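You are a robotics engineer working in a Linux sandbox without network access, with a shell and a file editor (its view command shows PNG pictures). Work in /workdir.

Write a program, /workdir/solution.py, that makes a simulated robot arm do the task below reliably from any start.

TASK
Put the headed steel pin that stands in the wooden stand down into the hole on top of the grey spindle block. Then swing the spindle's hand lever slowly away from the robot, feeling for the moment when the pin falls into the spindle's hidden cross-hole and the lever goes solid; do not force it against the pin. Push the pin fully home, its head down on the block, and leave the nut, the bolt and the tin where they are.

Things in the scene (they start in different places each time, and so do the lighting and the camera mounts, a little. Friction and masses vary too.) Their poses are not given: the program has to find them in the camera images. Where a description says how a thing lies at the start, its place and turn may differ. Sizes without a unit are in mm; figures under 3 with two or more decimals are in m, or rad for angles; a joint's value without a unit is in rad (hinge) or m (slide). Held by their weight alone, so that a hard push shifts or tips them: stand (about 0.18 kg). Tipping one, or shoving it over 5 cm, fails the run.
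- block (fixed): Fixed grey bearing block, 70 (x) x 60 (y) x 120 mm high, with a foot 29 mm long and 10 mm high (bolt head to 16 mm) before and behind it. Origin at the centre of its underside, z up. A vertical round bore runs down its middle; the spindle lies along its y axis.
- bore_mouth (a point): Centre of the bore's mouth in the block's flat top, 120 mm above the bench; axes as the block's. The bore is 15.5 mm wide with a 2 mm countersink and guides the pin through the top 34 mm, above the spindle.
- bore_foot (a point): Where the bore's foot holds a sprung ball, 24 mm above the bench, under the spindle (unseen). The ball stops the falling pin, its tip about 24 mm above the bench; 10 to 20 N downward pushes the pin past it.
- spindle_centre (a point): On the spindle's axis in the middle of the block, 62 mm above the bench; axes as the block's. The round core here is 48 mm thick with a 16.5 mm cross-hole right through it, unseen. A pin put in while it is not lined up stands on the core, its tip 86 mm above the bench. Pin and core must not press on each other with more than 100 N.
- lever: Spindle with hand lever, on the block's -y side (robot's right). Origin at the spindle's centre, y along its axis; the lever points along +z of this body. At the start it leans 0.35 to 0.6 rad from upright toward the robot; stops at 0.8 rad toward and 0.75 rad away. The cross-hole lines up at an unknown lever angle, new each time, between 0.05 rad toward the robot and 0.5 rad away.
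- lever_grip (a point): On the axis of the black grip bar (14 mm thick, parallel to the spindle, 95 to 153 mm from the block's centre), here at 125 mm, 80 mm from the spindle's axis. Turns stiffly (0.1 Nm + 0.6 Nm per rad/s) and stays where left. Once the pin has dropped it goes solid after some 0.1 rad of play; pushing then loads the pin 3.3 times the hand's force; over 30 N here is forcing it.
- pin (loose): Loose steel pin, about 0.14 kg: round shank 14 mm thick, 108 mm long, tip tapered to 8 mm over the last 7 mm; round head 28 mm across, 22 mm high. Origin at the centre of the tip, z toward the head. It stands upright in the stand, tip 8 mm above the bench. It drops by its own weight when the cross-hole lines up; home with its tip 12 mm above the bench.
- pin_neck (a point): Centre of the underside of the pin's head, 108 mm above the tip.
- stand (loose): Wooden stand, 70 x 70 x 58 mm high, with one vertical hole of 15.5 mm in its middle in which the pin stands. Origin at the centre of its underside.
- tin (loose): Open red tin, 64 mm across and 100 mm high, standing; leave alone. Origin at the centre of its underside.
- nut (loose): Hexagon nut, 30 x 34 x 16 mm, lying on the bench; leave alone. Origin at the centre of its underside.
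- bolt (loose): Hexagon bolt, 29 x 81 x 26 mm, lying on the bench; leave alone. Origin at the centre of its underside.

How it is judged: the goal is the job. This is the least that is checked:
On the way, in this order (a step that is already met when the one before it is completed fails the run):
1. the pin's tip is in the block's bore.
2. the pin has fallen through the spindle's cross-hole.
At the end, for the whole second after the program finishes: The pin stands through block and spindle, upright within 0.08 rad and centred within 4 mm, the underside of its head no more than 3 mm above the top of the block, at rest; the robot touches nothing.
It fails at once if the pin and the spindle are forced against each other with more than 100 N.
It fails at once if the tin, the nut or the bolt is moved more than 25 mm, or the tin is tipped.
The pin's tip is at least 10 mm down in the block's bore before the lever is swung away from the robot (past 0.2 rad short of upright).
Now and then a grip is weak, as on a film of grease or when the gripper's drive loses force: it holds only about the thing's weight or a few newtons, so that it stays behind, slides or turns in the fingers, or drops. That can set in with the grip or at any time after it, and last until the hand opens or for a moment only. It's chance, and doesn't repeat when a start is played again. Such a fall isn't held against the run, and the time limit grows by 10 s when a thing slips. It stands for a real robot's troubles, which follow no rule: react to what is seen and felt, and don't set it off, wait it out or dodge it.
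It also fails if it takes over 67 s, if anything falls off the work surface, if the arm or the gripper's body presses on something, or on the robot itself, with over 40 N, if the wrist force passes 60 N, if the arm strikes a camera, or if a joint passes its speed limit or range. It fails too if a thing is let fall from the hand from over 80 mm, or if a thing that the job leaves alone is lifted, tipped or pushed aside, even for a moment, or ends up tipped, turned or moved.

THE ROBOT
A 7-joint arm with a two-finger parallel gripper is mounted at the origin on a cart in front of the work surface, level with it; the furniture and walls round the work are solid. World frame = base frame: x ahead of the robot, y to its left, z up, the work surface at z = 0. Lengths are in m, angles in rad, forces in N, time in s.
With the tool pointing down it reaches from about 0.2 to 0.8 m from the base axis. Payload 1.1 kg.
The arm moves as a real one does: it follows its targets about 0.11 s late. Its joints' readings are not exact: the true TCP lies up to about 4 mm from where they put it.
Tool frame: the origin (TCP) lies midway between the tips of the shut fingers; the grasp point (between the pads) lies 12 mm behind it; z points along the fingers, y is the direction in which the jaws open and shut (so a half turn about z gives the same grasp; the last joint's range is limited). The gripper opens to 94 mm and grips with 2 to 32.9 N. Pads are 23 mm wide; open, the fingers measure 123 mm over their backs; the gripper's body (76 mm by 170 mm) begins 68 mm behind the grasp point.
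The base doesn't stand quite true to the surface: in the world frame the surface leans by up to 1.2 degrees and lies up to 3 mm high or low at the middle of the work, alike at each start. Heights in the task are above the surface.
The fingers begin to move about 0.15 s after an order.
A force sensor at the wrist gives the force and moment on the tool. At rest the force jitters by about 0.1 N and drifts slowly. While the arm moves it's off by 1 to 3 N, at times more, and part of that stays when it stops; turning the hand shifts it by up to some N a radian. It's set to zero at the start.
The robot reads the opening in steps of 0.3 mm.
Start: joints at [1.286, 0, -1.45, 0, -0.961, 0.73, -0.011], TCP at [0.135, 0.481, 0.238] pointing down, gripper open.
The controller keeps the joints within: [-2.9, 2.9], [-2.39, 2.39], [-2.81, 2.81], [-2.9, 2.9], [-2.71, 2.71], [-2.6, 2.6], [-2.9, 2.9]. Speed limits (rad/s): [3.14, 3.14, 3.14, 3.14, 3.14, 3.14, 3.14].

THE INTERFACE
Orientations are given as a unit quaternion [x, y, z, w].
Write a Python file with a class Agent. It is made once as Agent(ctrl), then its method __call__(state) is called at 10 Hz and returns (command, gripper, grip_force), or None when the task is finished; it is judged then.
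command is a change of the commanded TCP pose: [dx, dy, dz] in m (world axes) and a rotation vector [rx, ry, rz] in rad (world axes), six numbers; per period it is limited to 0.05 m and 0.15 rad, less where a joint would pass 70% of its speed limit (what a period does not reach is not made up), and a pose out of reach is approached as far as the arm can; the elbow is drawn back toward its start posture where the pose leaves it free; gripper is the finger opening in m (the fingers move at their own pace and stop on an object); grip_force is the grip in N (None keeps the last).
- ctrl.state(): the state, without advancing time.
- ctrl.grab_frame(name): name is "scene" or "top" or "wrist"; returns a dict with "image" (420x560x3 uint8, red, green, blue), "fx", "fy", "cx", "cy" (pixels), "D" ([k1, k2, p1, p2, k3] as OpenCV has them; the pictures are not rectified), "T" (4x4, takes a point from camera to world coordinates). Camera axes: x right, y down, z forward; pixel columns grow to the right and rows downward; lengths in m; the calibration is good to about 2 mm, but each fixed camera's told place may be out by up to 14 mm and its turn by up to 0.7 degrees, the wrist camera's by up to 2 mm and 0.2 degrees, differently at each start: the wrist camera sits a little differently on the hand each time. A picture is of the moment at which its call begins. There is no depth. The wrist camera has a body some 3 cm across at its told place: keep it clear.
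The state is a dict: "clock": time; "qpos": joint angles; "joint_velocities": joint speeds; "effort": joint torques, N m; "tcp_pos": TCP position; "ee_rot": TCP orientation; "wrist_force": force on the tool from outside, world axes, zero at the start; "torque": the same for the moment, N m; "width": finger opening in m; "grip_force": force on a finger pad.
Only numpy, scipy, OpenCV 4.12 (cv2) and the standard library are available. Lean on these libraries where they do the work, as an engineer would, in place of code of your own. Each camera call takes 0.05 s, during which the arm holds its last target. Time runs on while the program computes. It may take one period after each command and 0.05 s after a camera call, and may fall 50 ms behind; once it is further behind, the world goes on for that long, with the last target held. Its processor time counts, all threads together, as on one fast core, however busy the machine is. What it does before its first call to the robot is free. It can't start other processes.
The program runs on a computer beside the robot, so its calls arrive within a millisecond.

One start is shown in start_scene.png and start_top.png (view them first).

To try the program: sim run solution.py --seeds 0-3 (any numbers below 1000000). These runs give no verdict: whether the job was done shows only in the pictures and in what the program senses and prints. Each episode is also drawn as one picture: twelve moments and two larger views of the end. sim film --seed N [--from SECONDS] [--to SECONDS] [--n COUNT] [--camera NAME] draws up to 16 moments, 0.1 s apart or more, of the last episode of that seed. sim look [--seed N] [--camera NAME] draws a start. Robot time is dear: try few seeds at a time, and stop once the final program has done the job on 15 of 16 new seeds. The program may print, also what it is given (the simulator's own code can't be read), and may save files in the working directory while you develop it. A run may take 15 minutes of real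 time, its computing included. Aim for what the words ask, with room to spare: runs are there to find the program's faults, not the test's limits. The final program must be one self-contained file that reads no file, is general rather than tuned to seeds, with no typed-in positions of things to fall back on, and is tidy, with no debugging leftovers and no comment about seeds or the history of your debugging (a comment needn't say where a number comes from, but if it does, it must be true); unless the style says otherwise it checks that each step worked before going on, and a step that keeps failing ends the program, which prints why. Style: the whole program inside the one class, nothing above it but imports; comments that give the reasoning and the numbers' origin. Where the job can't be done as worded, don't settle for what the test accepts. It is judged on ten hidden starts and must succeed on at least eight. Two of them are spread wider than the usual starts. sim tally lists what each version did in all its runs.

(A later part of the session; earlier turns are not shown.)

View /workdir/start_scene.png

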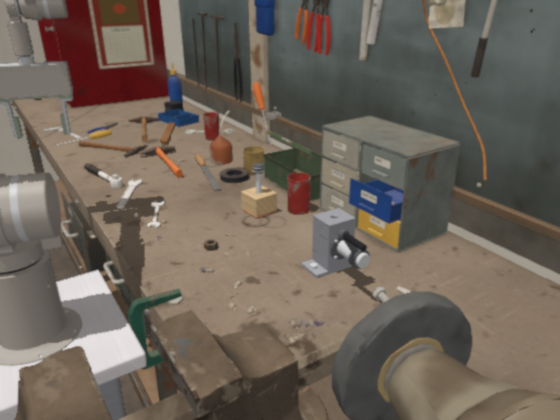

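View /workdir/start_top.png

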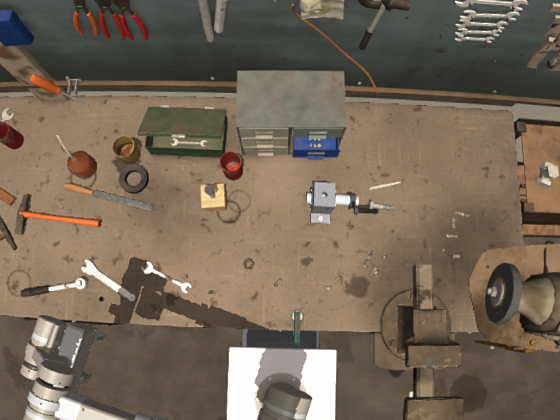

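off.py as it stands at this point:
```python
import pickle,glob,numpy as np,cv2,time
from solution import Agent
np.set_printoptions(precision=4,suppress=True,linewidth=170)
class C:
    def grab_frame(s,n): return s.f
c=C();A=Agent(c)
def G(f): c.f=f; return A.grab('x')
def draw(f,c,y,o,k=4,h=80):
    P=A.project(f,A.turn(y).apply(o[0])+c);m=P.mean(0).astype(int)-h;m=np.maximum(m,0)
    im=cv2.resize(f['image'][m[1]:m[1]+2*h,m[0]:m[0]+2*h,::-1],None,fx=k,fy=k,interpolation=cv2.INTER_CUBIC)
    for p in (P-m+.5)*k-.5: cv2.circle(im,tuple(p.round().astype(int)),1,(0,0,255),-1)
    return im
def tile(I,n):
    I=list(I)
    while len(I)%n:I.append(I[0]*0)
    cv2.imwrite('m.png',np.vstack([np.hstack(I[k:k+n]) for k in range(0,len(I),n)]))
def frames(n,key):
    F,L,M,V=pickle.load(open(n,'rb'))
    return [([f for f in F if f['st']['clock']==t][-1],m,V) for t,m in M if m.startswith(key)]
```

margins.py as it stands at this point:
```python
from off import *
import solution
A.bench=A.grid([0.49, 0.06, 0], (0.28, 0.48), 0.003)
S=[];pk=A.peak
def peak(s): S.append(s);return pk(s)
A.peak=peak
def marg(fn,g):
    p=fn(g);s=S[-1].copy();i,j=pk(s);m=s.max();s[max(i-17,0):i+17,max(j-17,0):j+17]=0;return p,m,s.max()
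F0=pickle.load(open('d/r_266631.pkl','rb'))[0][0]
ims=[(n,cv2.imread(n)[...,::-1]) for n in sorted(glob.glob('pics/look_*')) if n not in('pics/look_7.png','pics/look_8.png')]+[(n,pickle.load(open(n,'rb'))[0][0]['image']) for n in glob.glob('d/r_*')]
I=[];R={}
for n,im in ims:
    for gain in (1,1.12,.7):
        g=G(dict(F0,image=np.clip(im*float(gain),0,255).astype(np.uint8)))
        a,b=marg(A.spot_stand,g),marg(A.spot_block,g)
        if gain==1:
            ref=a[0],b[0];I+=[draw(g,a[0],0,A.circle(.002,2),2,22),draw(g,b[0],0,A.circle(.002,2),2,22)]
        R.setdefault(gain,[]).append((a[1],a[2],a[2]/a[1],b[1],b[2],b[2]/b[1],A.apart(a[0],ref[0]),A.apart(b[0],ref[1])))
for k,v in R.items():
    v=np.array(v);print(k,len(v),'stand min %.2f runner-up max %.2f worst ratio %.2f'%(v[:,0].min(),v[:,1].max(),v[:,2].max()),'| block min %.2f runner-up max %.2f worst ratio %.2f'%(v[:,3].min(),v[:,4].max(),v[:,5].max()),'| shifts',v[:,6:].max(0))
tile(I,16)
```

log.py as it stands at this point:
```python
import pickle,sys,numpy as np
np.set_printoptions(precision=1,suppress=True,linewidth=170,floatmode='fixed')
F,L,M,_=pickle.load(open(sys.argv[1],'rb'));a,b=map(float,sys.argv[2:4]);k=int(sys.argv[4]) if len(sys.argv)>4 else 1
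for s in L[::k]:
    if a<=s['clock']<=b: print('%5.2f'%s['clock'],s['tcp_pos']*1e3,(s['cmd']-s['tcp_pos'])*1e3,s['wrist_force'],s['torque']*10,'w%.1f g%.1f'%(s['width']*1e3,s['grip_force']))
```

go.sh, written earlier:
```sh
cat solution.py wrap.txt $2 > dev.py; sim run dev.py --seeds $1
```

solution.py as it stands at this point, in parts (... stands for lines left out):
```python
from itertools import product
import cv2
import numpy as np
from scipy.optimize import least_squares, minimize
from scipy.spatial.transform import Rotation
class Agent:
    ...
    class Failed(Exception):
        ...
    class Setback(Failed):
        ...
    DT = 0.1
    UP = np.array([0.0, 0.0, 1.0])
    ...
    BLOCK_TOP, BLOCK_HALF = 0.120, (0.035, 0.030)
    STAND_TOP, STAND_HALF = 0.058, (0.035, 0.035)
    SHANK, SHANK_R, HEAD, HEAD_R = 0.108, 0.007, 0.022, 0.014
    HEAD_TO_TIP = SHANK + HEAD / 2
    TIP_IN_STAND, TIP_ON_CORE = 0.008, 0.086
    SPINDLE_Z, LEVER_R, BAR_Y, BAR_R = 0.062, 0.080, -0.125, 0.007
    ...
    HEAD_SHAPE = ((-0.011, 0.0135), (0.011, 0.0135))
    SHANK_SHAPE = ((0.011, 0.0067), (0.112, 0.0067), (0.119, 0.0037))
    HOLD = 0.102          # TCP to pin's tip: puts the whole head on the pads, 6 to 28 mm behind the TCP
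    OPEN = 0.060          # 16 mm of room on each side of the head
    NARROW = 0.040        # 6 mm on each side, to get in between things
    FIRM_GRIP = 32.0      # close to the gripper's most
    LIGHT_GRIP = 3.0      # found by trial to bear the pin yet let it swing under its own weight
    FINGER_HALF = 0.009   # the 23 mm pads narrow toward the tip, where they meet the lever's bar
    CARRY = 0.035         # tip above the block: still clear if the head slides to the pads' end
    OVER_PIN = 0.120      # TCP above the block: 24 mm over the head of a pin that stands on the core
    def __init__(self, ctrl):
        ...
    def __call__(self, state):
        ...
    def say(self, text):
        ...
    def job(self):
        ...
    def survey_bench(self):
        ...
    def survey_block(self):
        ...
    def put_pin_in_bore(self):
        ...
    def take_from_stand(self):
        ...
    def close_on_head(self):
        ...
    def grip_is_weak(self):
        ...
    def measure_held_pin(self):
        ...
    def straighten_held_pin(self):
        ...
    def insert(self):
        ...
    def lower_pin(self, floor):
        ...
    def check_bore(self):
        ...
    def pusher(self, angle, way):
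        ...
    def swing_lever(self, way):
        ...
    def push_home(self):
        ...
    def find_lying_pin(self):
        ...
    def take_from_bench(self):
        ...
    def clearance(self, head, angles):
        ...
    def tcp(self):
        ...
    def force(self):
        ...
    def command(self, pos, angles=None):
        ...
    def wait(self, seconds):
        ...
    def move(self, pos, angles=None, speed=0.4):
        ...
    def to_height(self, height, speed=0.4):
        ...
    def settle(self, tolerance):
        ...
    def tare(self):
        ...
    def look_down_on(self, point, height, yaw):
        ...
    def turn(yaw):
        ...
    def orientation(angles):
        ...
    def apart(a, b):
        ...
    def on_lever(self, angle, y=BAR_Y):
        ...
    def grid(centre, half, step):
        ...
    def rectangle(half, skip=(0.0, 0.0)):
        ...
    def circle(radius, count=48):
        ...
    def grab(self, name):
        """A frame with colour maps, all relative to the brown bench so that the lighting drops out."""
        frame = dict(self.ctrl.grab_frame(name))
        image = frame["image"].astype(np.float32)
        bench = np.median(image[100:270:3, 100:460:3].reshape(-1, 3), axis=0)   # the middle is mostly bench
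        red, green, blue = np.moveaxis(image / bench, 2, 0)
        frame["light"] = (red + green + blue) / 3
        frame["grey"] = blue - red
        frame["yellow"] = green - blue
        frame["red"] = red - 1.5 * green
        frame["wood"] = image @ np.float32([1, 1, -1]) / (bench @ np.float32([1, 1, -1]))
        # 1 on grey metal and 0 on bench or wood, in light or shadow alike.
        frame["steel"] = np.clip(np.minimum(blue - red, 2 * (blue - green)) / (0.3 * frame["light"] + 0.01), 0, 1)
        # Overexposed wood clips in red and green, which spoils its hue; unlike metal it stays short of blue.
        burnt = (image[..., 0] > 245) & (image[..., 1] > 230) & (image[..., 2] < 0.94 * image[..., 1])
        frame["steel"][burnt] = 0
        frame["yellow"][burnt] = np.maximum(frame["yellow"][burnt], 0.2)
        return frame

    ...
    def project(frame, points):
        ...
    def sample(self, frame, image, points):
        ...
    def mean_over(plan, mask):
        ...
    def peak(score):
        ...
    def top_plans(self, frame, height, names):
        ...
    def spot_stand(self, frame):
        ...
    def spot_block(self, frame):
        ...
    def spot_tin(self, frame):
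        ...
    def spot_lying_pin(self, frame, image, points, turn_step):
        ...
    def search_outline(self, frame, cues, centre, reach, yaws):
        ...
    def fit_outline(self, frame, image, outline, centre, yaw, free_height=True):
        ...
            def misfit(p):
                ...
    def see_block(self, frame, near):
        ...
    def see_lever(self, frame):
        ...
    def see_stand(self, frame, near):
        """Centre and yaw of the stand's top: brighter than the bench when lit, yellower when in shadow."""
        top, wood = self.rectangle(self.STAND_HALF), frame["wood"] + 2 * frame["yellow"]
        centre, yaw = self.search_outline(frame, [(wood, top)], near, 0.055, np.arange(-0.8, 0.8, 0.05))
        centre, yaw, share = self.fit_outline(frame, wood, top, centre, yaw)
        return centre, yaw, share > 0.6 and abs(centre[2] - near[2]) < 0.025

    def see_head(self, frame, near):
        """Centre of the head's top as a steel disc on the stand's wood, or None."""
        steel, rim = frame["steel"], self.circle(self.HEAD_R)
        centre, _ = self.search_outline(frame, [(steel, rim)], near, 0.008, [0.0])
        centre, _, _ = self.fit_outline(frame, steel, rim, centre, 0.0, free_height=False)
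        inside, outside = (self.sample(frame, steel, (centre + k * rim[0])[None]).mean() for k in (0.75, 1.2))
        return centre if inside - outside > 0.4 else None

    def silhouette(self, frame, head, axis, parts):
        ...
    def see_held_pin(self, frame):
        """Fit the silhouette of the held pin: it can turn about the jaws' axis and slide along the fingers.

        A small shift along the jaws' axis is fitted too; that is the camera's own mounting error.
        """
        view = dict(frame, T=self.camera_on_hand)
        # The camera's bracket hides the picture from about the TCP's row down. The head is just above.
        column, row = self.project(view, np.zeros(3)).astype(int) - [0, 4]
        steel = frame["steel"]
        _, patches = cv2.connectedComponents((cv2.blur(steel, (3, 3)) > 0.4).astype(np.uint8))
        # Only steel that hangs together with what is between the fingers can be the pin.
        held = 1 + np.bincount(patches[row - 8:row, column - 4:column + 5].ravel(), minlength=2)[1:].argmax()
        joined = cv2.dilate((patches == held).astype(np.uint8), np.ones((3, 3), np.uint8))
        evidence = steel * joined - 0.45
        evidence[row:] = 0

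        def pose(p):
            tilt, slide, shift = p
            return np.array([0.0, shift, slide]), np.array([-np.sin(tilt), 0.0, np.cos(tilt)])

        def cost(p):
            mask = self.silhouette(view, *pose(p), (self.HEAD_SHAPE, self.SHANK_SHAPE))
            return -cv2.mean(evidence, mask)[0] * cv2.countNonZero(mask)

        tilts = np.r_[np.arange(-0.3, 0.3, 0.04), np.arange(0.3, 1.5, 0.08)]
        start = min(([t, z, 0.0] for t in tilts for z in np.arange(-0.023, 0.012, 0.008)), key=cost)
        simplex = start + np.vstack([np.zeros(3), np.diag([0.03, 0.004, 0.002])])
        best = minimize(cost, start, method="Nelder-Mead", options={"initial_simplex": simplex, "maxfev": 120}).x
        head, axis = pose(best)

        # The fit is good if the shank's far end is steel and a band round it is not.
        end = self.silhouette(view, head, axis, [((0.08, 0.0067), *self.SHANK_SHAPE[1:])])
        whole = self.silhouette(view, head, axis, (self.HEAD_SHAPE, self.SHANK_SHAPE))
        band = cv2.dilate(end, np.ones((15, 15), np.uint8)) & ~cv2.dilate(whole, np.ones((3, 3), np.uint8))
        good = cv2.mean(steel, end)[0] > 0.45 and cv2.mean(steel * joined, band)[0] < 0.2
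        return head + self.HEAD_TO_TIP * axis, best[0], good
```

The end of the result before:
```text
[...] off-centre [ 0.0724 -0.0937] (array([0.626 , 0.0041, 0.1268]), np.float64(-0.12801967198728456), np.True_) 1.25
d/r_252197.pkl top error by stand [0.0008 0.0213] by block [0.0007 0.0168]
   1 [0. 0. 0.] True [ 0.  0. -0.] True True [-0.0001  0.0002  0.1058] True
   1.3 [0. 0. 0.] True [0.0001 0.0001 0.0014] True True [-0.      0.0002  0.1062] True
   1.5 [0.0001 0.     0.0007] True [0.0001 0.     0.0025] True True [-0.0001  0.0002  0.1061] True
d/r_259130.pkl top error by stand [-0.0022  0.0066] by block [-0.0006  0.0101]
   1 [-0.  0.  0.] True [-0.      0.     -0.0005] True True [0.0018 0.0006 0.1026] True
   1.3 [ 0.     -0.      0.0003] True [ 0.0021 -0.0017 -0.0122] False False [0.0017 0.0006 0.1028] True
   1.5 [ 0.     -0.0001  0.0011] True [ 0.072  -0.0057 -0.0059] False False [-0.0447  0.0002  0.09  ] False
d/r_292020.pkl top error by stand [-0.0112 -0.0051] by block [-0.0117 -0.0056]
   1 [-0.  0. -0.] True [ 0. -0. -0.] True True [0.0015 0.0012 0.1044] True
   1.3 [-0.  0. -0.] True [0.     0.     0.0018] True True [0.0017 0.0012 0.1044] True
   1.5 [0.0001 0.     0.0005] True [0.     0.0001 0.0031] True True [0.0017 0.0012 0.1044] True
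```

```bash
cd /workdir; python3 - <<'E'
from off import *
f=frames('d/r_259130.pkl','head')[0][0];I=[];m=lambda a:np.dstack([np.clip(a,0,1)*255]*3).astype(np.uint8)
for gain in (1,1.15,1.3):
    g=G(dict(f,image=np.clip(f['image']*float(gain),0,255).astype(np.uint8)));print(g['image'][85,275],np.median(g['image'][100:270,100:460].reshape(-1,3),0))
    I+=[cv2.resize(a[20:220,180:380],None,fx=2,fy=2) for a in(g['image'][...,::-1],m((g['wood']+2*g['yellow'])/3),m(g['steel']))]
tile(I,3)
E
```

View /workdir/m.png

```text
[247 245 204] [177. 153. 127.]
[255 255 234] [203. 175. 146.]
[255 255 255] [230. 198. 165.]
```

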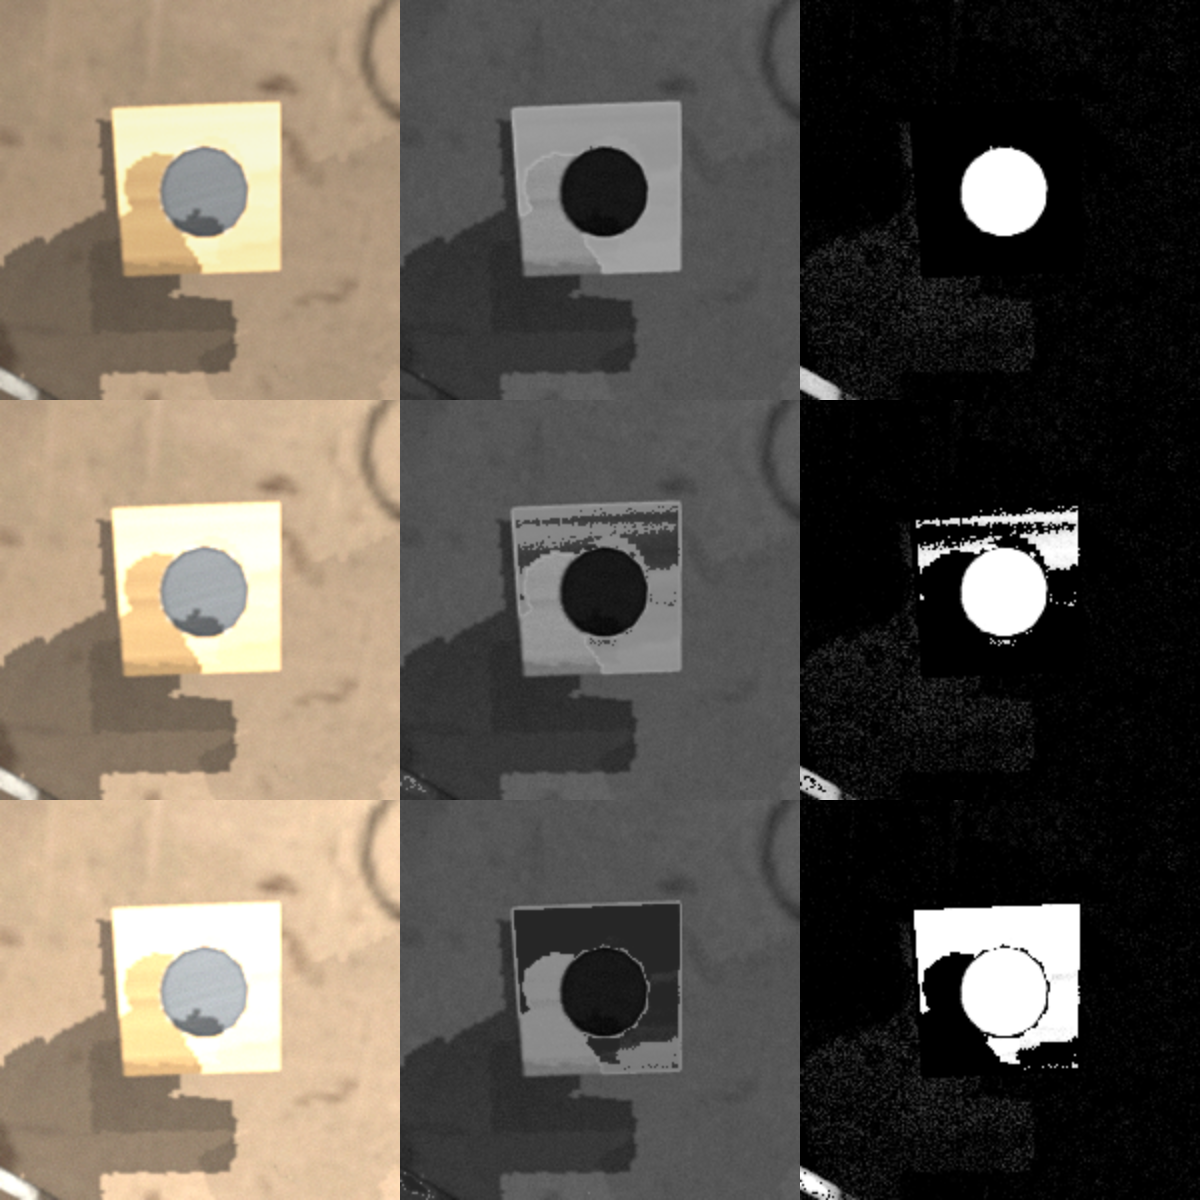

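```bash
cd /workdir; python3 - <<'E'
s=open('solution.py').read()
s=s.replace('''        burnt = (image[..., 0] > 245) & (image[..., 1] > 230) & (image[..., 2] < 0.94 * image[..., 1])
''','''        frame["clipped"] = (image[..., 0] > 238) & (image[..., 1] > 230)
        burnt = frame["clipped"] & (image[..., 2] < 0.94 * image[..., 1])
''')
s=s.replace('''frame["wood"] + 2 * frame["yellow"]
''','''frame["wood"] + 2 * frame["yellow"]
        wood[frame["clipped"]] = np.maximum(wood[frame["clipped"]], 1.8)   # the bench is at 1
''')
s=s.replace('''        steel, rim = frame["steel"], self.circle(self.HEAD_R)
''','''        # The wood may be overexposed to white; the dull head is not.
        steel, rim = frame["steel"] * ~frame["clipped"], self.circle(self.HEAD_R)
''')
open('solution.py','w').write(s)
from off import *
for n in sorted(glob.glob('d/r_*')):
    for f0,m,V in frames(n,'head'):
        for gain in (1,1.3):
            f=G(dict(f0,image=np.clip(f0['image']*float(gain),0,255).astype(np.uint8)));c=A.see_stand(f,V['stand']+[.03,.02,-.01]);print(n,gain,c[0]-V['stand'],c[2],A.see_head(f,c[0]+[0,0,.08]))
E
python3 margins.py; sh go.sh 103 weak2.txt
```

```text
d/r_252197.pkl 1 [ 0.  0. -0.] True [0.4513 0.2489 0.1488]
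d/r_252197.pkl 1.3 [0.0001 0.0001 0.0014] True [0.4516 0.2493 0.1502]
d/r_259130.pkl 1 [-0.      0.     -0.0005] True [0.4714 0.2875 0.1524]
d/r_259130.pkl 1.3 [-0.     -0.0001  0.0006] True [0.4712 0.2875 0.1534]
d/r_292020.pkl 1 [ 0. -0. -0.] True [0.5145 0.2629 0.1475]
d/r_292020.pkl 1.3 [0.     0.     0.0018] True [0.5153 0.2627 0.1493]
1 74 stand min 0.68 runner-up max 0.32 worst ratio 0.41 | block min 1.10 runner-up max 1.01 worst ratio 0.85 | shifts [0. 0.]
1.12 74 stand min 0.31 runner-up max 0.37 worst ratio 0.49 | block min 1.10 runner-up max 1.01 worst ratio 0.85 | shifts [0.0127 0.0042]
0.7 74 stand min 0.27 runner-up max 0.32 worst ratio 0.40 | block min 1.11 runner-up max 1.02 worst ratio 0.85 | shifts [0.0134 0.0067]
seed 103: ran (49.43 s, 2.62 s of it while the program computed)
  peaks (forces smoothed over 0.04 s; joint_speed as a share of its limit): {'wrist_N': 33.62, 'joint_speed': 0.36}
  printed:
    [  4.6 s] bore at [ 0.543 -0.141  0.123], yaw -0.01, lever at -0.50 rad
    [ 13.7 s] the grip went weak while lifting
    [ 19.3 s] held [ 0.0069 -0.      0.1037] -0.058 True
    [ 22.9 s] the pin did not reach the core
    [ 24.2 s] held [0.0011 0.0002 0.1039] -0.009 True
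    [ 28.6 s] pin stands on the core, 33 mm down
    [ 39.6 s] lever went solid at 0.37 rad
    [ 47.0 s] pin is home: 30 N at -0.4 mm from home height
    d/r_266631.pkl
seed 103 drawn, picture: /workdir/pics/film_30_103.png
1 run
```

```bash
cd /workdir; python3 - <<'E'
from off import *
I=[]
for f,m,V in frames('d/r_266631.pkl','held'):
    g=G(f);I+=[cv2.resize(a,None,fx=6,fy=6,interpolation=cv2.INTER_NEAREST) for a in(g['image'][180:285,255:330,::-1],np.dstack([g['steel'][180:285,255:330]*255]*3).astype(np.uint8))];print(g['image'][205:235:4,287])
tile(I,4)
E
python3 log.py d/r_266631.pkl 16.5 23 3
```

View /workdir/m.png

```text
[[243 217 148]
 [ 98  91  84]
 [101  95  87]
 [101  96  90]
 [ 98  95  87]
 [ 96  91  83]
 [ 98  93  88]
 [ 86  86  79]]
[[146 127 106]
 [ 84  82  80]
 [ 91  90  86]
 [ 90  89  86]
 [ 93  90  87]
 [ 88  86  85]
 [ 86  88  85]
 [ 83  84  81]]
16.60 [386.9 192.9 172.5] [33.2 -0.4 -8.5] [-1.1 -1.0 -0.4] [-0.4  0.5  0.5] w60.0 g0.0
16.90 [420.6 194.9 160.8] [  4.1  -2.0 -13.5] [-1.3 -1.1 -0.1] [-0.3  0.2  0.5] w60.0 g0.0
17.20 [426.3 194.4 139.3] [ -1.7  -1.6 -19.8] [-1.0 -1.4  0.1] [-0.3  0.6  0.5] w60.0 g0.0
17.50 [424.8 193.2 120.4] [-0.1 -0.3 -0.9] [-1.1 -0.9  0.1] [-0.3  0.4  0.5] w60.0 g0.0
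17.80 [425.0 193.3 120.4] [-0.3 -0.4 -0.9] [-1.3 -0.8 -0.2] [-0.4  0.6  0.5] w38.0 g0.0
18.10 [425.0 193.2 120.4] [-0.4 -0.4  2.3] [-1.2 -1.4  0.3] [-0.9  0.5  0.5] w27.3 g31.9
18.40 [421.9 191.9 125.1] [ 2.8  1.0 36.5] [-1.2 -1.0 -3.1] [-0.0 -0.1  0.6] w27.3 g31.9
18.70 [425.0 193.3 179.5] [-0.4 -0.4 38.1] [-1.3 -1.5 -1.0] [-0.2  0.5  0.5] w27.3 g31.9
19.00 [425.5 193.5 233.8] [-0.8 -0.6 22.6] [-1.7 -0.5 -1.5] [-0.2  0.5  0.5] w27.3 g31.9
19.30 [425.2 193.4 260.0] [ 1.1 -5.4 -0.4] [-1.3 -0.8 -1.0] [-0.2  0.5  0.6] w27.3 g31.9
19.73 [431.9 175.4 262.8] [ 16.4 -48.7  -3.1] [-1.6  0.1 -1.4] [0.2 0.9 0.5] w27.3 g31.9
20.03 [457.7  99.5 265.1] [ 26.6 -73.6  -5.5] [-2.0 -0.6 -1.6] [-0.0  1.1  0.6] w27.3 g31.9
20.33 [493.9  -5.7 264.2] [ 26.5 -69.0  -4.6] [-0.1 -0.7 -2.3] [-0.6  0.8  0.4] w27.3 g31.9
20.63 [526.4 -97.9 264.1] [ 15.9 -38.1  -4.4] [-0.8 -1.0 -0.9] [-0.7  1.1  0.3] w27.3 g31.9
20.93 [ 542.2 -139.8  262.4] [ 1.8 -1.1 -2.7] [-1.1 -1.6 -1.5] [-0.6  1.1  0.4] w27.3 g31.9
21.23 [ 543.7 -140.6  261.1] [ 0.4 -0.3 -1.4] [-1.1 -0.8 -1.2] [-0.3  1.1  0.5] w27.3 g31.9
21.53 [ 544.5 -140.8  260.5] [-0.5 -0.1 -8.4] [-1.1 -0.8 -1.3] [-0.4  1.4  0.6] w27.3 g31.9
21.83 [ 544.7 -140.9  252.3] [-0.7 -0.0 -7.7] [-1.7 -1.1 -1.5] [-0.3  1.3  0.4] w27.3 g31.9
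22.13 [ 544.2 -140.7  243.0] [-0.2 -0.2 -5.8] [-1.2 -1.0 -0.9] [-0.3  1.2  0.7] w27.3 g31.9
22.43 [ 544.1 -140.7  235.5] [-0.1 -0.2 -5.9] [-1.7 -1.1 -1.2] [-0.4  1.2  0.5] w27.3 g31.9
22.73 [ 544.1 -140.7  228.0] [-0.1 -0.2 -5.9] [-1.0 -0.9 -1.4] [-0.2  1.1  0.4] w27.3 g31.9
```

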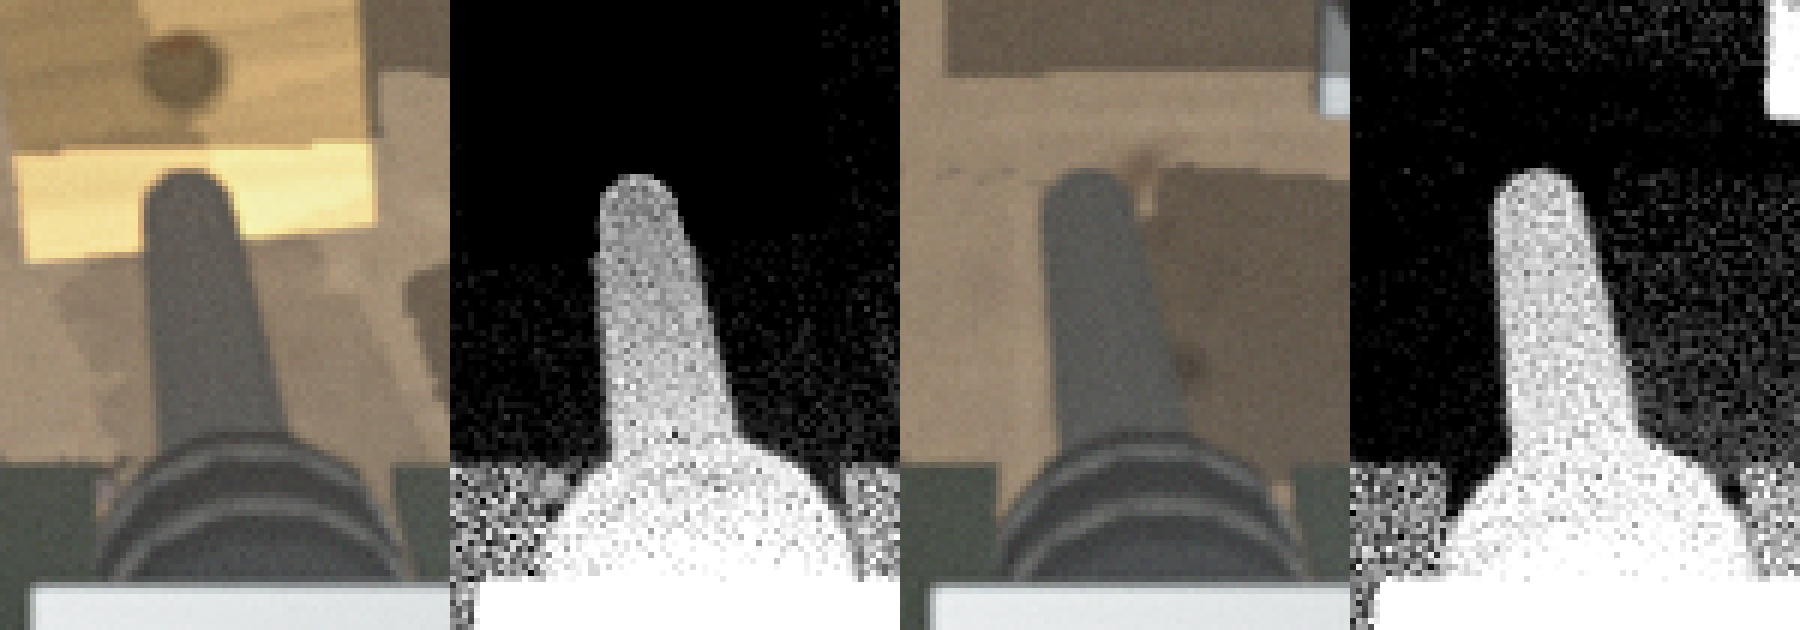

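```bash
cd /workdir; python3 - <<'E'
s=open('solution.py').read()
s=s.replace('''        _, patches = cv2.connectedComponents((cv2.blur(steel, (3, 3)) > 0.4).astype(np.uint8))
''','''        # Glare from the stand dulls the tip's grey, so the edge lies at half of the greyest value nearby.
        smooth = cv2.blur(steel, (3, 3))
        edge = np.maximum(cv2.dilate(cv2.blur(smooth, (3, 3)), np.ones((15, 15), np.uint8)) / 2, 0.25)
        _, patches = cv2.connectedComponents((smooth > edge).astype(np.uint8))
''').replace("evidence = steel * joined - 0.45","evidence = steel * joined - edge").replace("cv2.mean(steel, end)[0] > 0.45 and","cv2.mean(joined, end)[0] > 0.9 and")
open('solution.py','w').write(s)
from off import *
A.camera_on_hand=np.array([[0.0002,0.9512,0.3086,-0.0835],[-1,0.0001,0.0001,0.0096],[0.0001,-0.3086,0.9512,-0.1528],[0,0,0,1]])
for n in sorted(glob.glob('d/r_*')):
    for f,m,V in frames(n,'held'):
        t=time.time();print(n,m,'->',A.see_held_pin(G(f)),round(time.time()-t,2))
E
```

```text
d/r_252197.pkl held [-0.0001  0.0002  0.106 ] 0.001 True -> (array([-0.0002,  0.0003,  0.1058]), np.float64(0.0020847420032912393), True) 0.26
d/r_259130.pkl held [0.0018 0.0006 0.1028] -0.015 True -> (array([0.0019, 0.0005, 0.1024]), np.float64(-0.016146060691848745), True) 0.22
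d/r_266631.pkl held [ 0.0069 -0.      0.1037] -0.058 True -> (array([0.0023, 0.0003, 0.1039]), np.float64(-0.019530805138040237), True) 0.24
d/r_266631.pkl held [0.0011 0.0002 0.1039] -0.009 True -> (array([0.0014, 0.0002, 0.1036]), np.float64(-0.011570279679998415), True) 0.24
d/r_292020.pkl held [0.0013 0.0011 0.1046] -0.011 True -> (array([0.0012, 0.0011, 0.1034]), np.float64(-0.009914360055048336), True) 0.25
```

```bash
cd /workdir; md5sum solution.py; sim run solution.py --seeds 205; sim run solution.py --seeds 300-303
```

```text
5f066ea591acd94bc58d260f9df676c0  solution.py
seed 205: ran (34.12 s, 2.42 s of it while the program computed)
  peaks (forces smoothed over 0.04 s; joint_speed as a share of its limit): {'wrist_N': 32.53, 'joint_speed': 0.37}
  printed:
    [  4.3 s] bore at [ 0.518 -0.045  0.125], yaw -0.18, lever at -0.39 rad
    [ 15.8 s] pin stands on the core, 26 mm down
    [ 24.3 s] lever went solid at 0.09 rad
    [ 31.7 s] pin is home: 29 N at -0.9 mm from home height
seed 205 drawn, picture: /workdir/pics/film_31_205.png
1 run
seed 300: ran (35.63 s, 1.53 s of it while the program computed)
  peaks (forces smoothed over 0.04 s; joint_speed as a share of its limit): {'wrist_N': 33.52, 'joint_speed': 0.36}
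  printed:
    [  2.8 s] bore at [ 0.484 -0.022  0.125], yaw 0.35, lever at -0.34 rad
    [ 14.3 s] pin stands on the core, 32 mm down
    [ 25.6 s] lever went solid at 0.56 rad
    [ 33.2 s] pin is home: 31 N at -0.9 mm from home height
seed 301: ran (38.81 s, 2.51 s of it while the program computed)
  peaks (forces smoothed over 0.04 s; joint_speed as a share of its limit): {'wrist_N': 32.53, 'joint_speed': 0.29}
  printed:
    [  4.1 s] bore at [0.569 0.104 0.127], yaw 0.27, lever at -0.57 rad
    [ 10.1 s] the grip is weak, gripping again
    [ 16.9 s] pin stands on the core, 36 mm down
    [ 29.0 s] lever went solid at 0.44 rad
    [ 36.4 s] pin is home: 29 N at -0.4 mm from home height
seed 302: ran (35.4 s, 2.5 s of it while the program computed)
  peaks (forces smoothed over 0.04 s; joint_speed as a share of its limit): {'wrist_N': 30.04, 'joint_speed': 0.32}
  printed:
    [  4.5 s] bore at [ 0.618 -0.049  0.125], yaw -0.18, lever at -0.35 rad
    [ 16.4 s] pin stands on the core, 35 mm down
    [ 25.6 s] lever went solid at 0.25 rad
    [ 33.0 s] pin is home: 28 N at -0.7 mm from home height
seed 303: ran (35.2 s, 1.75 s of it while the program computed)
  peaks (forces smoothed over 0.04 s; joint_speed as a share of its limit): {'wrist_N': 34.07, 'joint_speed': 0.3}
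  printed:
    [  3.1 s] bore at [ 0.621 -0.001  0.126], yaw 0.13, lever at -0.40 rad
    [ 14.8 s] pin stands on the core, 34 mm down
    [ 25.3 s] lever went solid at 0.37 rad
    [ 32.8 s] pin is home: 31 N at -0.9 mm from home height
seed 300 drawn, picture: /workdir/pics/film_35_300.png
seed 301 drawn, picture: /workdir/pics/film_35_301.png
seed 302 drawn, picture: /workdir/pics/film_35_302.png
seed 303 drawn, picture: /workdir/pics/film_35_303.png
4 run
```

```bash
cd /workdir; sim run solution.py --seeds 304-309
```

```text
seed 304: ran (34.71 s, 1.96 s of it while the program computed)
  peaks (forces smoothed over 0.04 s; joint_speed as a share of its limit): {'wrist_N': 33.49, 'joint_speed': 0.37}
  printed:
    [  3.1 s] bore at [ 0.457 -0.04   0.124], yaw 0.15, lever at -0.56 rad
    [ 15.0 s] pin stands on the core, 34 mm down
    [ 25.0 s] lever went solid at 0.13 rad
    [ 32.3 s] pin is home: 30 N at +0.1 mm from home height
seed 305: ran (35.74 s, 1.69 s of it while the program computed)
  peaks (forces smoothed over 0.04 s; joint_speed as a share of its limit): {'wrist_N': 33.78, 'joint_speed': 0.36}
  printed:
    [  3.0 s] bore at [ 0.497 -0.079  0.123], yaw 0.11, lever at -0.55 rad
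    [ 15.5 s] pin stands on the core, 34 mm down
    [ 26.0 s] lever went solid at 0.25 rad
    [ 33.3 s] pin is home: 31 N at +0.5 mm from home height
seed 306: ran (34.01 s, 1.41 s of it while the program computed)
  peaks (forces smoothed over 0.04 s; joint_speed as a share of its limit): {'wrist_N': 34.92, 'joint_speed': 0.37}
  printed:
    [  3.0 s] bore at [ 0.489 -0.083  0.124], yaw 0.12, lever at -0.34 rad
    [ 14.5 s] pin stands on the core, 34 mm down
    [ 24.2 s] lever went solid at 0.34 rad
    [ 31.6 s] pin is home: 32 N at -0.6 mm from home height
seed 307: ran (38.03 s, 2.43 s of it while the program computed)
  peaks (forces smoothed over 0.04 s; joint_speed as a share of its limit): {'wrist_N': 32.28, 'joint_speed': 0.35}
  printed:
    [  4.2 s] bore at [ 0.477 -0.021  0.124], yaw 0.06, lever at -0.52 rad
    [ 15.8 s] pin stands on the core, 32 mm down
    [ 28.3 s] lever went solid at 0.57 rad
    [ 35.6 s] pin is home: 29 N at -0.3 mm from home height
seed 308: ran (37.23 s, 1.58 s of it while the program computed)
  peaks (forces smoothed over 0.04 s; joint_speed as a share of its limit): {'wrist_N': 31.86, 'joint_speed': 0.33}
  printed:
    [  2.7 s] bore at [ 0.529 -0.012  0.125], yaw 0.08, lever at -0.54 rad
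    [ 15.1 s] pin stands on the core, 33 mm down
    [ 27.4 s] lever went solid at 0.52 rad
    [ 34.8 s] pin is home: 29 N at -1.1 mm from home height
seed 309: ran (34.74 s, 1.94 s of it while the program computed)
  peaks (forces smoothed over 0.04 s; joint_speed as a share of its limit): {'wrist_N': 34.38, 'joint_speed': 0.3}
  printed:
    [  3.8 s] bore at [0.576 0.044 0.125], yaw 0.14, lever at -0.51 rad
    [ 14.7 s] pin stands on the core, 35 mm down
    [ 24.9 s] lever went solid at 0.23 rad
    [ 32.3 s] pin is home: 31 N at +0.1 mm from home height
seed 304 drawn, picture: /workdir/pics/film_41_304.png
seed 305 drawn, picture: /workdir/pics/film_41_305.png
seed 306 drawn, picture: /workdir/pics/film_41_306.png
seed 307 drawn, picture: /workdir/pics/film_41_307.png
seed 308 drawn, picture: /workdir/pics/film_41_308.png
seed 309 drawn, picture: /workdir/pics/film_41_309.png
6 run
```

```bash
cd /workdir; sim run solution.py --seeds 310-315
```

```text
seed 310: ran (32.07 s, 1.62 s of it while the program computed)
  peaks (forces smoothed over 0.04 s; joint_speed as a share of its limit): {'wrist_N': 32.37, 'joint_speed': 0.29}
  printed:
    [  2.7 s] bore at [0.589 0.083 0.126], yaw 0.05, lever at -0.44 rad
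    [ 13.8 s] pin stands on the core, 31 mm down
    [ 22.3 s] lever went solid at 0.05 rad
    [ 29.7 s] pin is home: 30 N at -0.3 mm from home height
seed 311: ran (38.54 s, 2.44 s of it while the program computed)
  peaks (forces smoothed over 0.04 s; joint_speed as a share of its limit): {'wrist_N': 32.23, 'joint_speed': 0.33}
  printed:
    [  4.6 s] bore at [ 0.567 -0.091  0.123], yaw -0.06, lever at -0.53 rad
    [ 10.4 s] the grip is weak, gripping again
    [ 17.9 s] pin stands on the core, 31 mm down
    [ 28.8 s] lever went solid at 0.33 rad
    [ 36.1 s] pin is home: 29 N at +0.5 mm from home height
seed 312: ran (35.54 s, 1.79 s of it while the program computed)
  peaks (forces smoothed over 0.04 s; joint_speed as a share of its limit): {'wrist_N': 31.74, 'joint_speed': 0.35}
  printed:
    [  2.8 s] bore at [ 0.48  -0.01   0.126], yaw -0.18, lever at -0.43 rad
    [ 14.4 s] pin stands on the core, 32 mm down
    [ 25.7 s] lever went solid at 0.47 rad
    [ 33.1 s] pin is home: 28 N at -1.4 mm from home height
seed 313: ran (36.72 s, 2.52 s of it while the program computed)
  peaks (forces smoothed over 0.04 s; joint_speed as a share of its limit): {'wrist_N': 34.52, 'joint_speed': 0.33}
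  printed:
    [  4.1 s] bore at [0.497 0.032 0.127], yaw 0.18, lever at -0.47 rad
    [ 15.1 s] pin stands on the core, 32 mm down
    [ 26.8 s] lever went solid at 0.50 rad
    [ 34.3 s] pin is home: 32 N at -1.9 mm from home height
seed 314: ran (37.83 s, 1.88 s of it while the program computed)
  peaks (forces smoothed over 0.04 s; joint_speed as a share of its limit): {'wrist_N': 31.98, 'joint_speed': 0.39}
  printed:
    [  3.4 s] bore at [ 0.503 -0.142  0.124], yaw 0.20, lever at -0.55 rad
    [ 15.6 s] pin stands on the core, 36 mm down
    [ 27.9 s] lever went solid at 0.51 rad
    [ 35.4 s] pin is home: 29 N at -2.2 mm from home height
seed 315: ran (33.05 s, 1.4 s of it while the program computed)
  peaks (forces smoothed over 0.04 s; joint_speed as a share of its limit): {'wrist_N': 35.08, 'joint_speed': 0.33}
  printed:
    [  2.5 s] bore at [0.507 0.06  0.126], yaw 0.21, lever at -0.33 rad
    [ 14.2 s] pin stands on the core, 33 mm down
    [ 23.2 s] lever went solid at 0.24 rad
    [ 30.6 s] pin is home: 32 N at -0.4 mm from home height
seed 310 drawn, picture: /workdir/pics/film_47_310.png
seed 311 drawn, picture: /workdir/pics/film_47_311.png
seed 312 drawn, picture: /workdir/pics/film_47_312.png
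seed 313 drawn, picture: /workdir/pics/film_47_313.png
seed 314 drawn, picture: /workdir/pics/film_47_314.png
seed 315 drawn, picture: /workdir/pics/film_47_315.png
6 run
```

```bash
cd /workdir; python3 - <<'E'
import cv2,numpy as np,glob
I=[]
for s in range(300,316):
    p=cv2.imread(glob.glob(f'pics/film_*_{s}.png')[0])
    I.append(np.hstack([cv2.resize(p[675:,:600],(400,300)),cv2.resize(p[500:650,990:1140],(300,300),interpolation=cv2.INTER_CUBIC)]))
while len(I)%3:I.append(I[0]*0)
cv2.imwrite('m.png',np.vstack([np.hstack(I[k:k+3]) for k in range(0,18,3)]))
E
sh go.sh 320-322 drop.txt
```

View /workdir/m.png

```text
seed 320: ran (62.96 s, 4.91 s of it while the program computed)
  peaks (forces smoothed over 0.04 s; joint_speed as a share of its limit): {'wrist_N': 32.69, 'joint_speed': 0.43}
  printed:
    [  2.9 s] bore at [ 0.552 -0.076  0.124], yaw 0.06, lever at -0.33 rad
    [  8.8 s] held [0.0014 0.0014 0.1048] -0.012 True
    DROP 0.49 [0.5617 0.1063 0.2644]
    [ 10.2 s] the pin slipped out of the fingers
    [ 15.1 s] lying 0.81 [0.5508 0.1049 0.01  ] -1.64
    [ 18.6 s] lying 0.83 [0.5527 0.105  0.0138] -1.60
    [ 20.4 s] lying 0.82 [0.5527 0.1065 0.0138] -1.60
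    [ 20.4 s] pin lies at [0.553 0.107], taking it with the hand at [-1.6  0.   0. ] rad
    [ 33.9 s] held [-0.0629  0.001   0.096 ] 0.557 True
    [ 35.9 s] held [-0.0431  0.001   0.1058] 0.370 True
    [ 38.6 s] held [0.0018 0.001  0.1122] -0.015 True
    [ 42.9 s] pin stands on the core, 38 mm down
    [ 53.2 s] lever went solid at 0.42 rad
    [ 60.6 s] pin is home: 30 N at -0.5 mm from home height
    d/r_268360.pkl
seed 321: ran (63.46 s, 5.31 s of it while the program computed)
  peaks (forces smoothed over 0.04 s; joint_speed as a share of its limit): {'wrist_N': 32.83, 'joint_speed': 0.43}
  printed:
    [  3.0 s] bore at [ 0.626 -0.045  0.125], yaw 0.03, lever at -0.56 rad
    [  9.2 s] held [0.0014 0.0015 0.1016] -0.012 True
    DROP 0.5 [0.585  0.1224 0.2657]
    [ 10.8 s] the pin slipped out of the fingers
    [ 15.7 s] lying 0.78 [0.5131 0.09   0.01  ] -0.89
    [ 19.1 s] lying 0.85 [0.5156 0.0891 0.0152] -0.83
    [ 21.0 s] lying 0.85 [0.5156 0.0891 0.0152] -0.83
    [ 21.0 s] pin lies at [0.516 0.089], taking it with the hand at [-0.83  0.    0.  ] rad
    [ 32.7 s] held [-0.0533  0.002   0.0999] 0.465 True
    [ 34.6 s] held [-0.0371  0.002   0.1062] 0.317 True
    [ 37.0 s] held [0.0006 0.0022 0.1111] -0.005 True
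    [ 41.4 s] pin stands on the core, 37 mm down
    [ 53.6 s] lever went solid at 0.48 rad
    [ 61.1 s] pin is home: 30 N at -1.4 mm from home height
    d/r_262662.pkl
seed 322: ran (32.16 s, 1.71 s of it while the program computed)
  peaks (forces smoothed over 0.04 s; joint_speed as a share of its limit): {'wrist_N': 31.89, 'joint_speed': 0.3}
  printed:
    [  3.0 s] bore at [0.623 0.006 0.125], yaw -0.07, lever at -0.37 rad
    [  9.9 s] held [0.0013 0.0009 0.1033] -0.011 True
    DROP 0.78 [0.5958 0.0454 0.2669]
    [ 11.5 s] the pin slipped out of the fingers
    [ 22.4 s] lever went solid at 0.56 rad
    [ 29.8 s] pin is home: 29 N at -0.3 mm from home height
    d/r_252896.pkl
seed 320 drawn, picture: /workdir/pics/film_50_320.png
seed 321 drawn, picture: /workdir/pics/film_50_321.png
seed 322 drawn, picture: /workdir/pics/film_50_322.png
3 run
```

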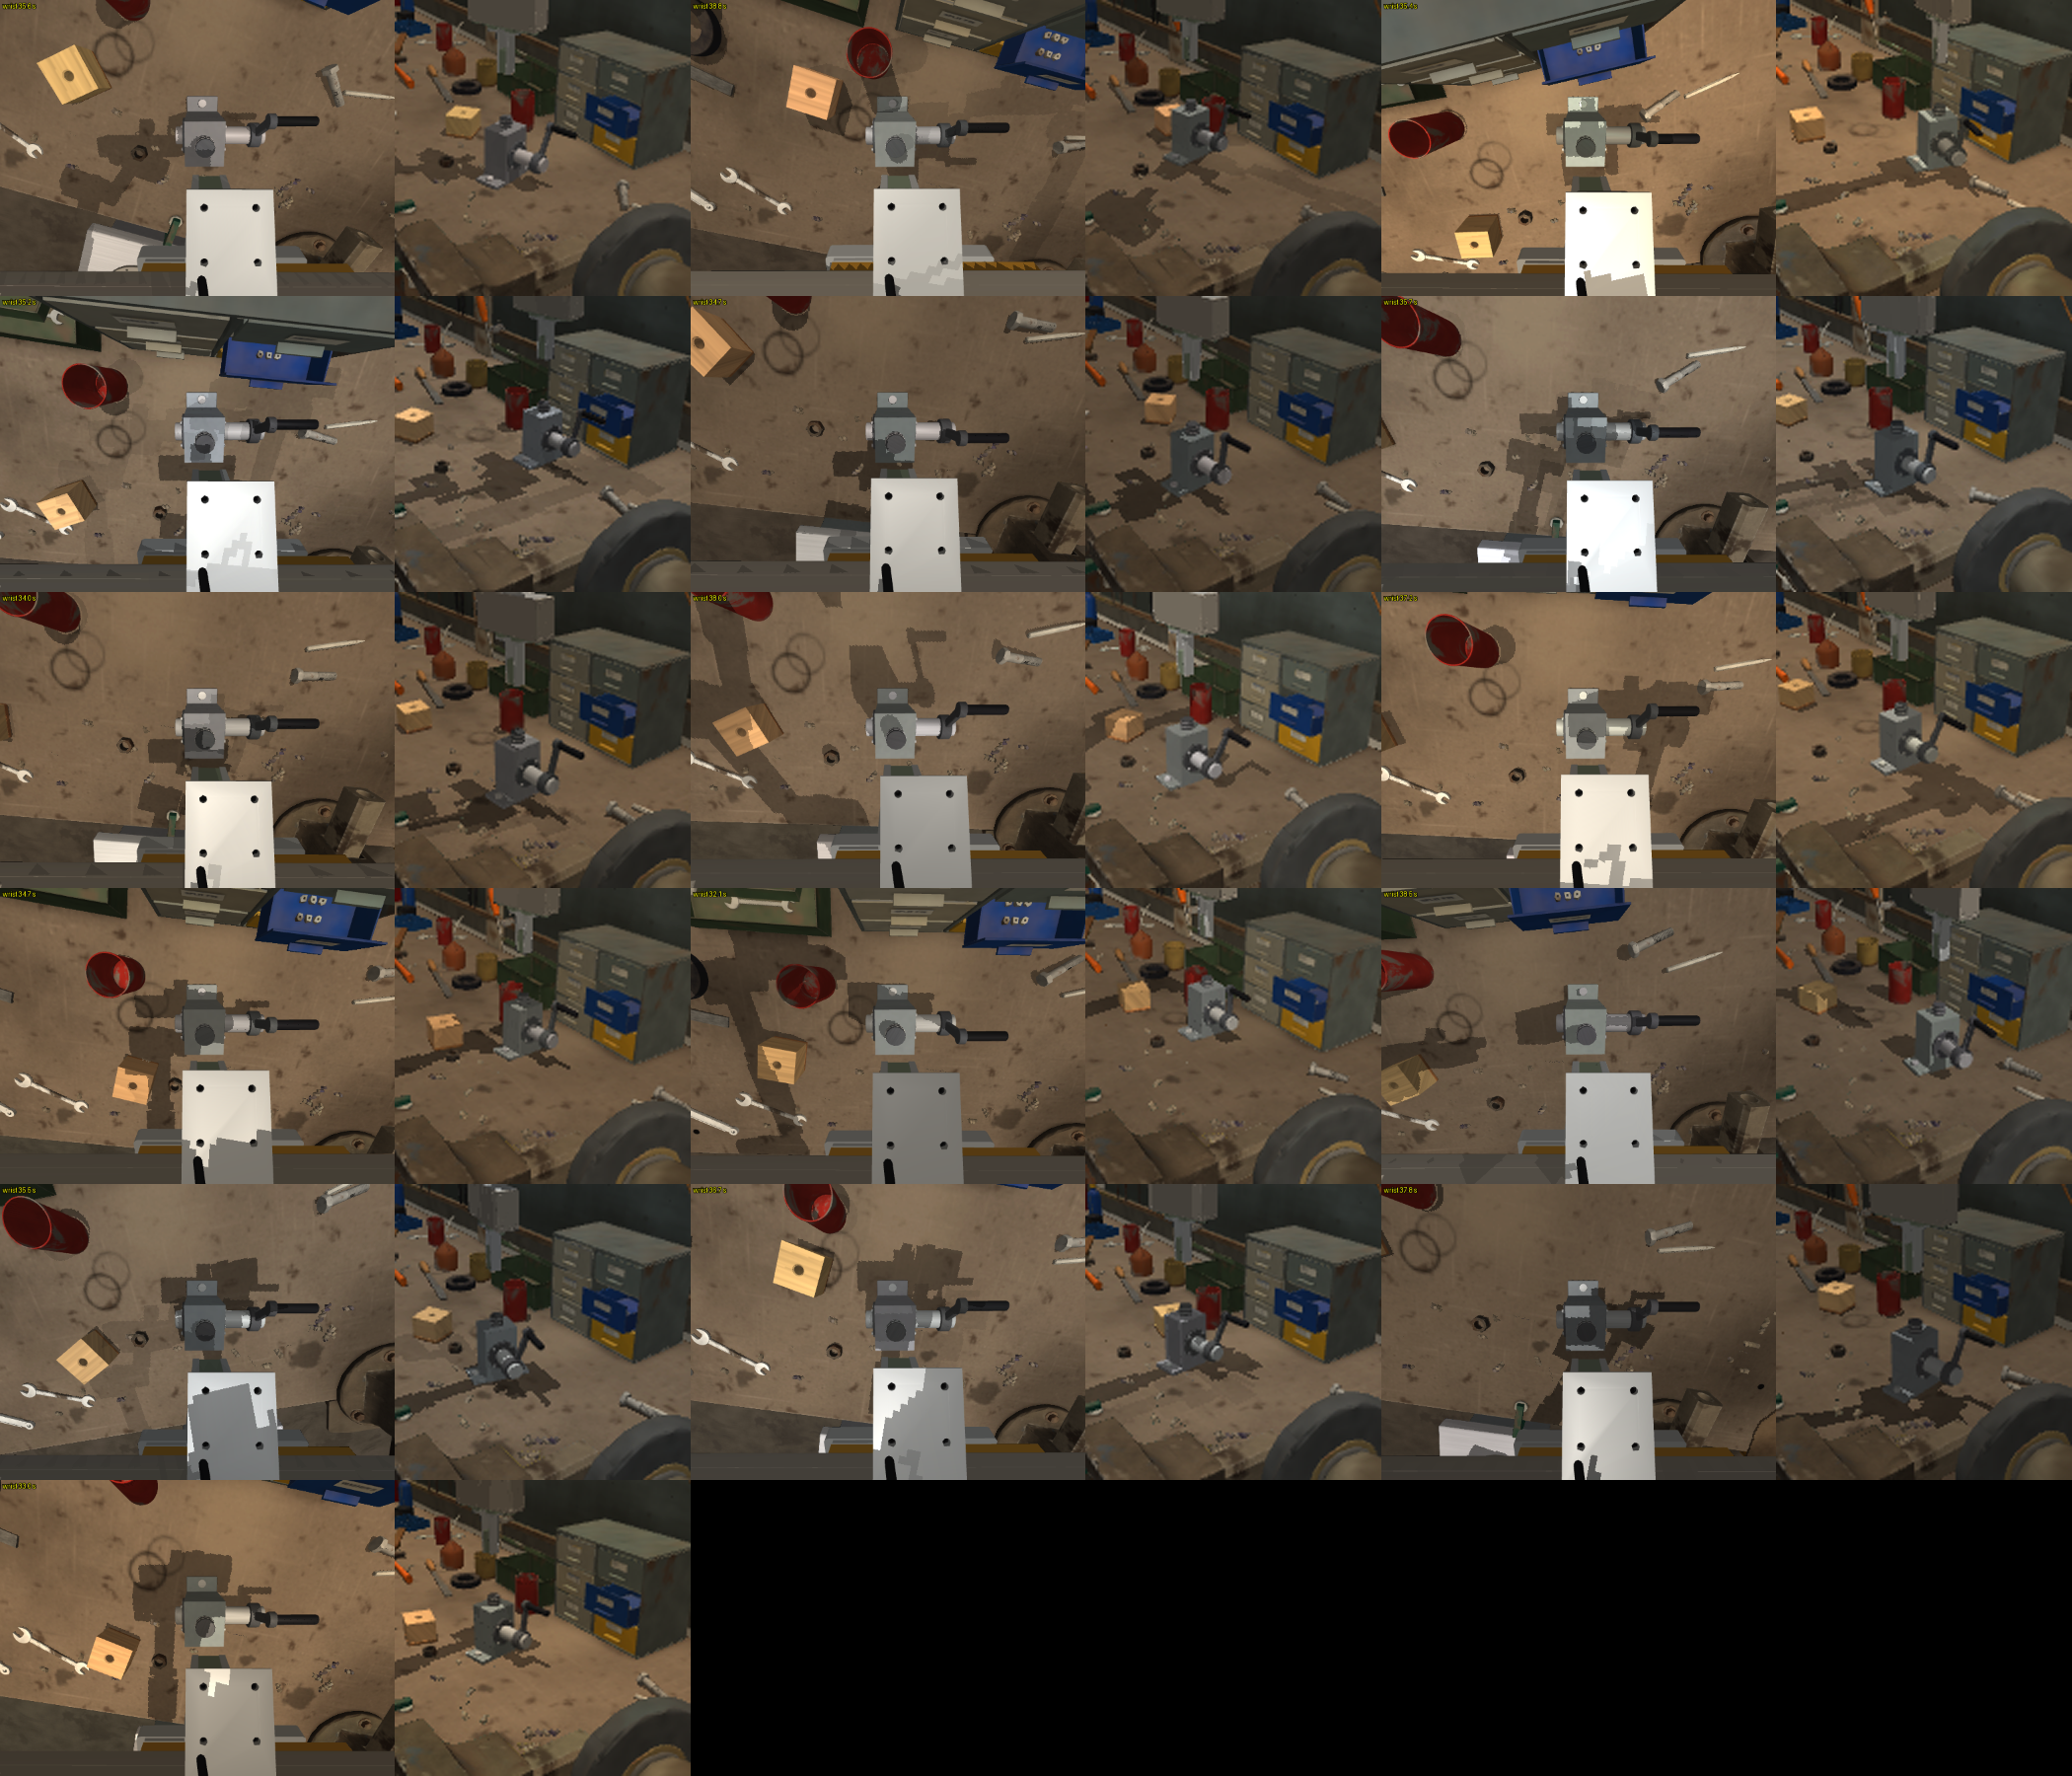

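```bash
cd /workdir; md5sum solution.py; awk 'length>120' solution.py; grep -n -i "seed\|open(\|pickle" solution.py; sim tally
```

```text
5f066ea591acd94bc58d260f9df676c0  solution.py
versions 1-5: 10 runs
version 6, dev.py: 1 runs, on seeds 3; peak wrist force 31 N, highest fall 7 mm, largest shift of a thing to be left alone 2 mm
version 7, dev.py: 1 runs, on seeds 2; peak wrist force 17 N, highest fall 120 mm, largest shift of a thing to be left alone 3 mm
version 8, dev.py: 3 runs, on seeds 4-6; peak wrist force 38 N, highest fall 122 mm, largest shift of a thing to be left alone 3 mm
version 9, dev.py: 4 runs, on seeds 8-11; peak wrist force 34 N, highest fall 8 mm, largest shift of a thing to be left alone 3 mm
version 10, dev.py: 4 runs, on seeds 12-15; peak wrist force 33 N, highest fall 129 mm, largest shift of a thing to be left alone 4 mm
version 11, dev.py: 1 runs, on seeds 15; peak wrist force 33 N, highest fall 106 mm, largest shift of a thing to be left alone 2 mm
version 12, dev.py: 1 runs, on seeds 16; peak wrist force 30 N, highest fall 8 mm, largest shift of a thing to be left alone 2 mm
version 13, dev.py: 3 runs, on seeds 100-102; peak wrist force 33 N, highest fall 8 mm, largest shift of a thing to be left alone 2 mm
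version 14, dev.py: 1 runs, on seeds 103; peak wrist force 1 N, highest fall 0 mm, largest shift of a thing to be left alone 0 mm
version 15, dev.py: 1 runs, on seeds 103; peak wrist force 34 N, highest fall 15 mm, largest shift of a thing to be left alone 4 mm
version 16, solution.py as it stands: 17 runs, on seeds 205,300-315; peak wrist force 35 N, highest fall 9 mm, largest shift of a thing to be left alone 3 mm
version 17, dev.py: 3 runs, on seeds 320-322; peak wrist force 33 N, highest fall 120 mm, largest shift of a thing to be left alone 3 mm
```

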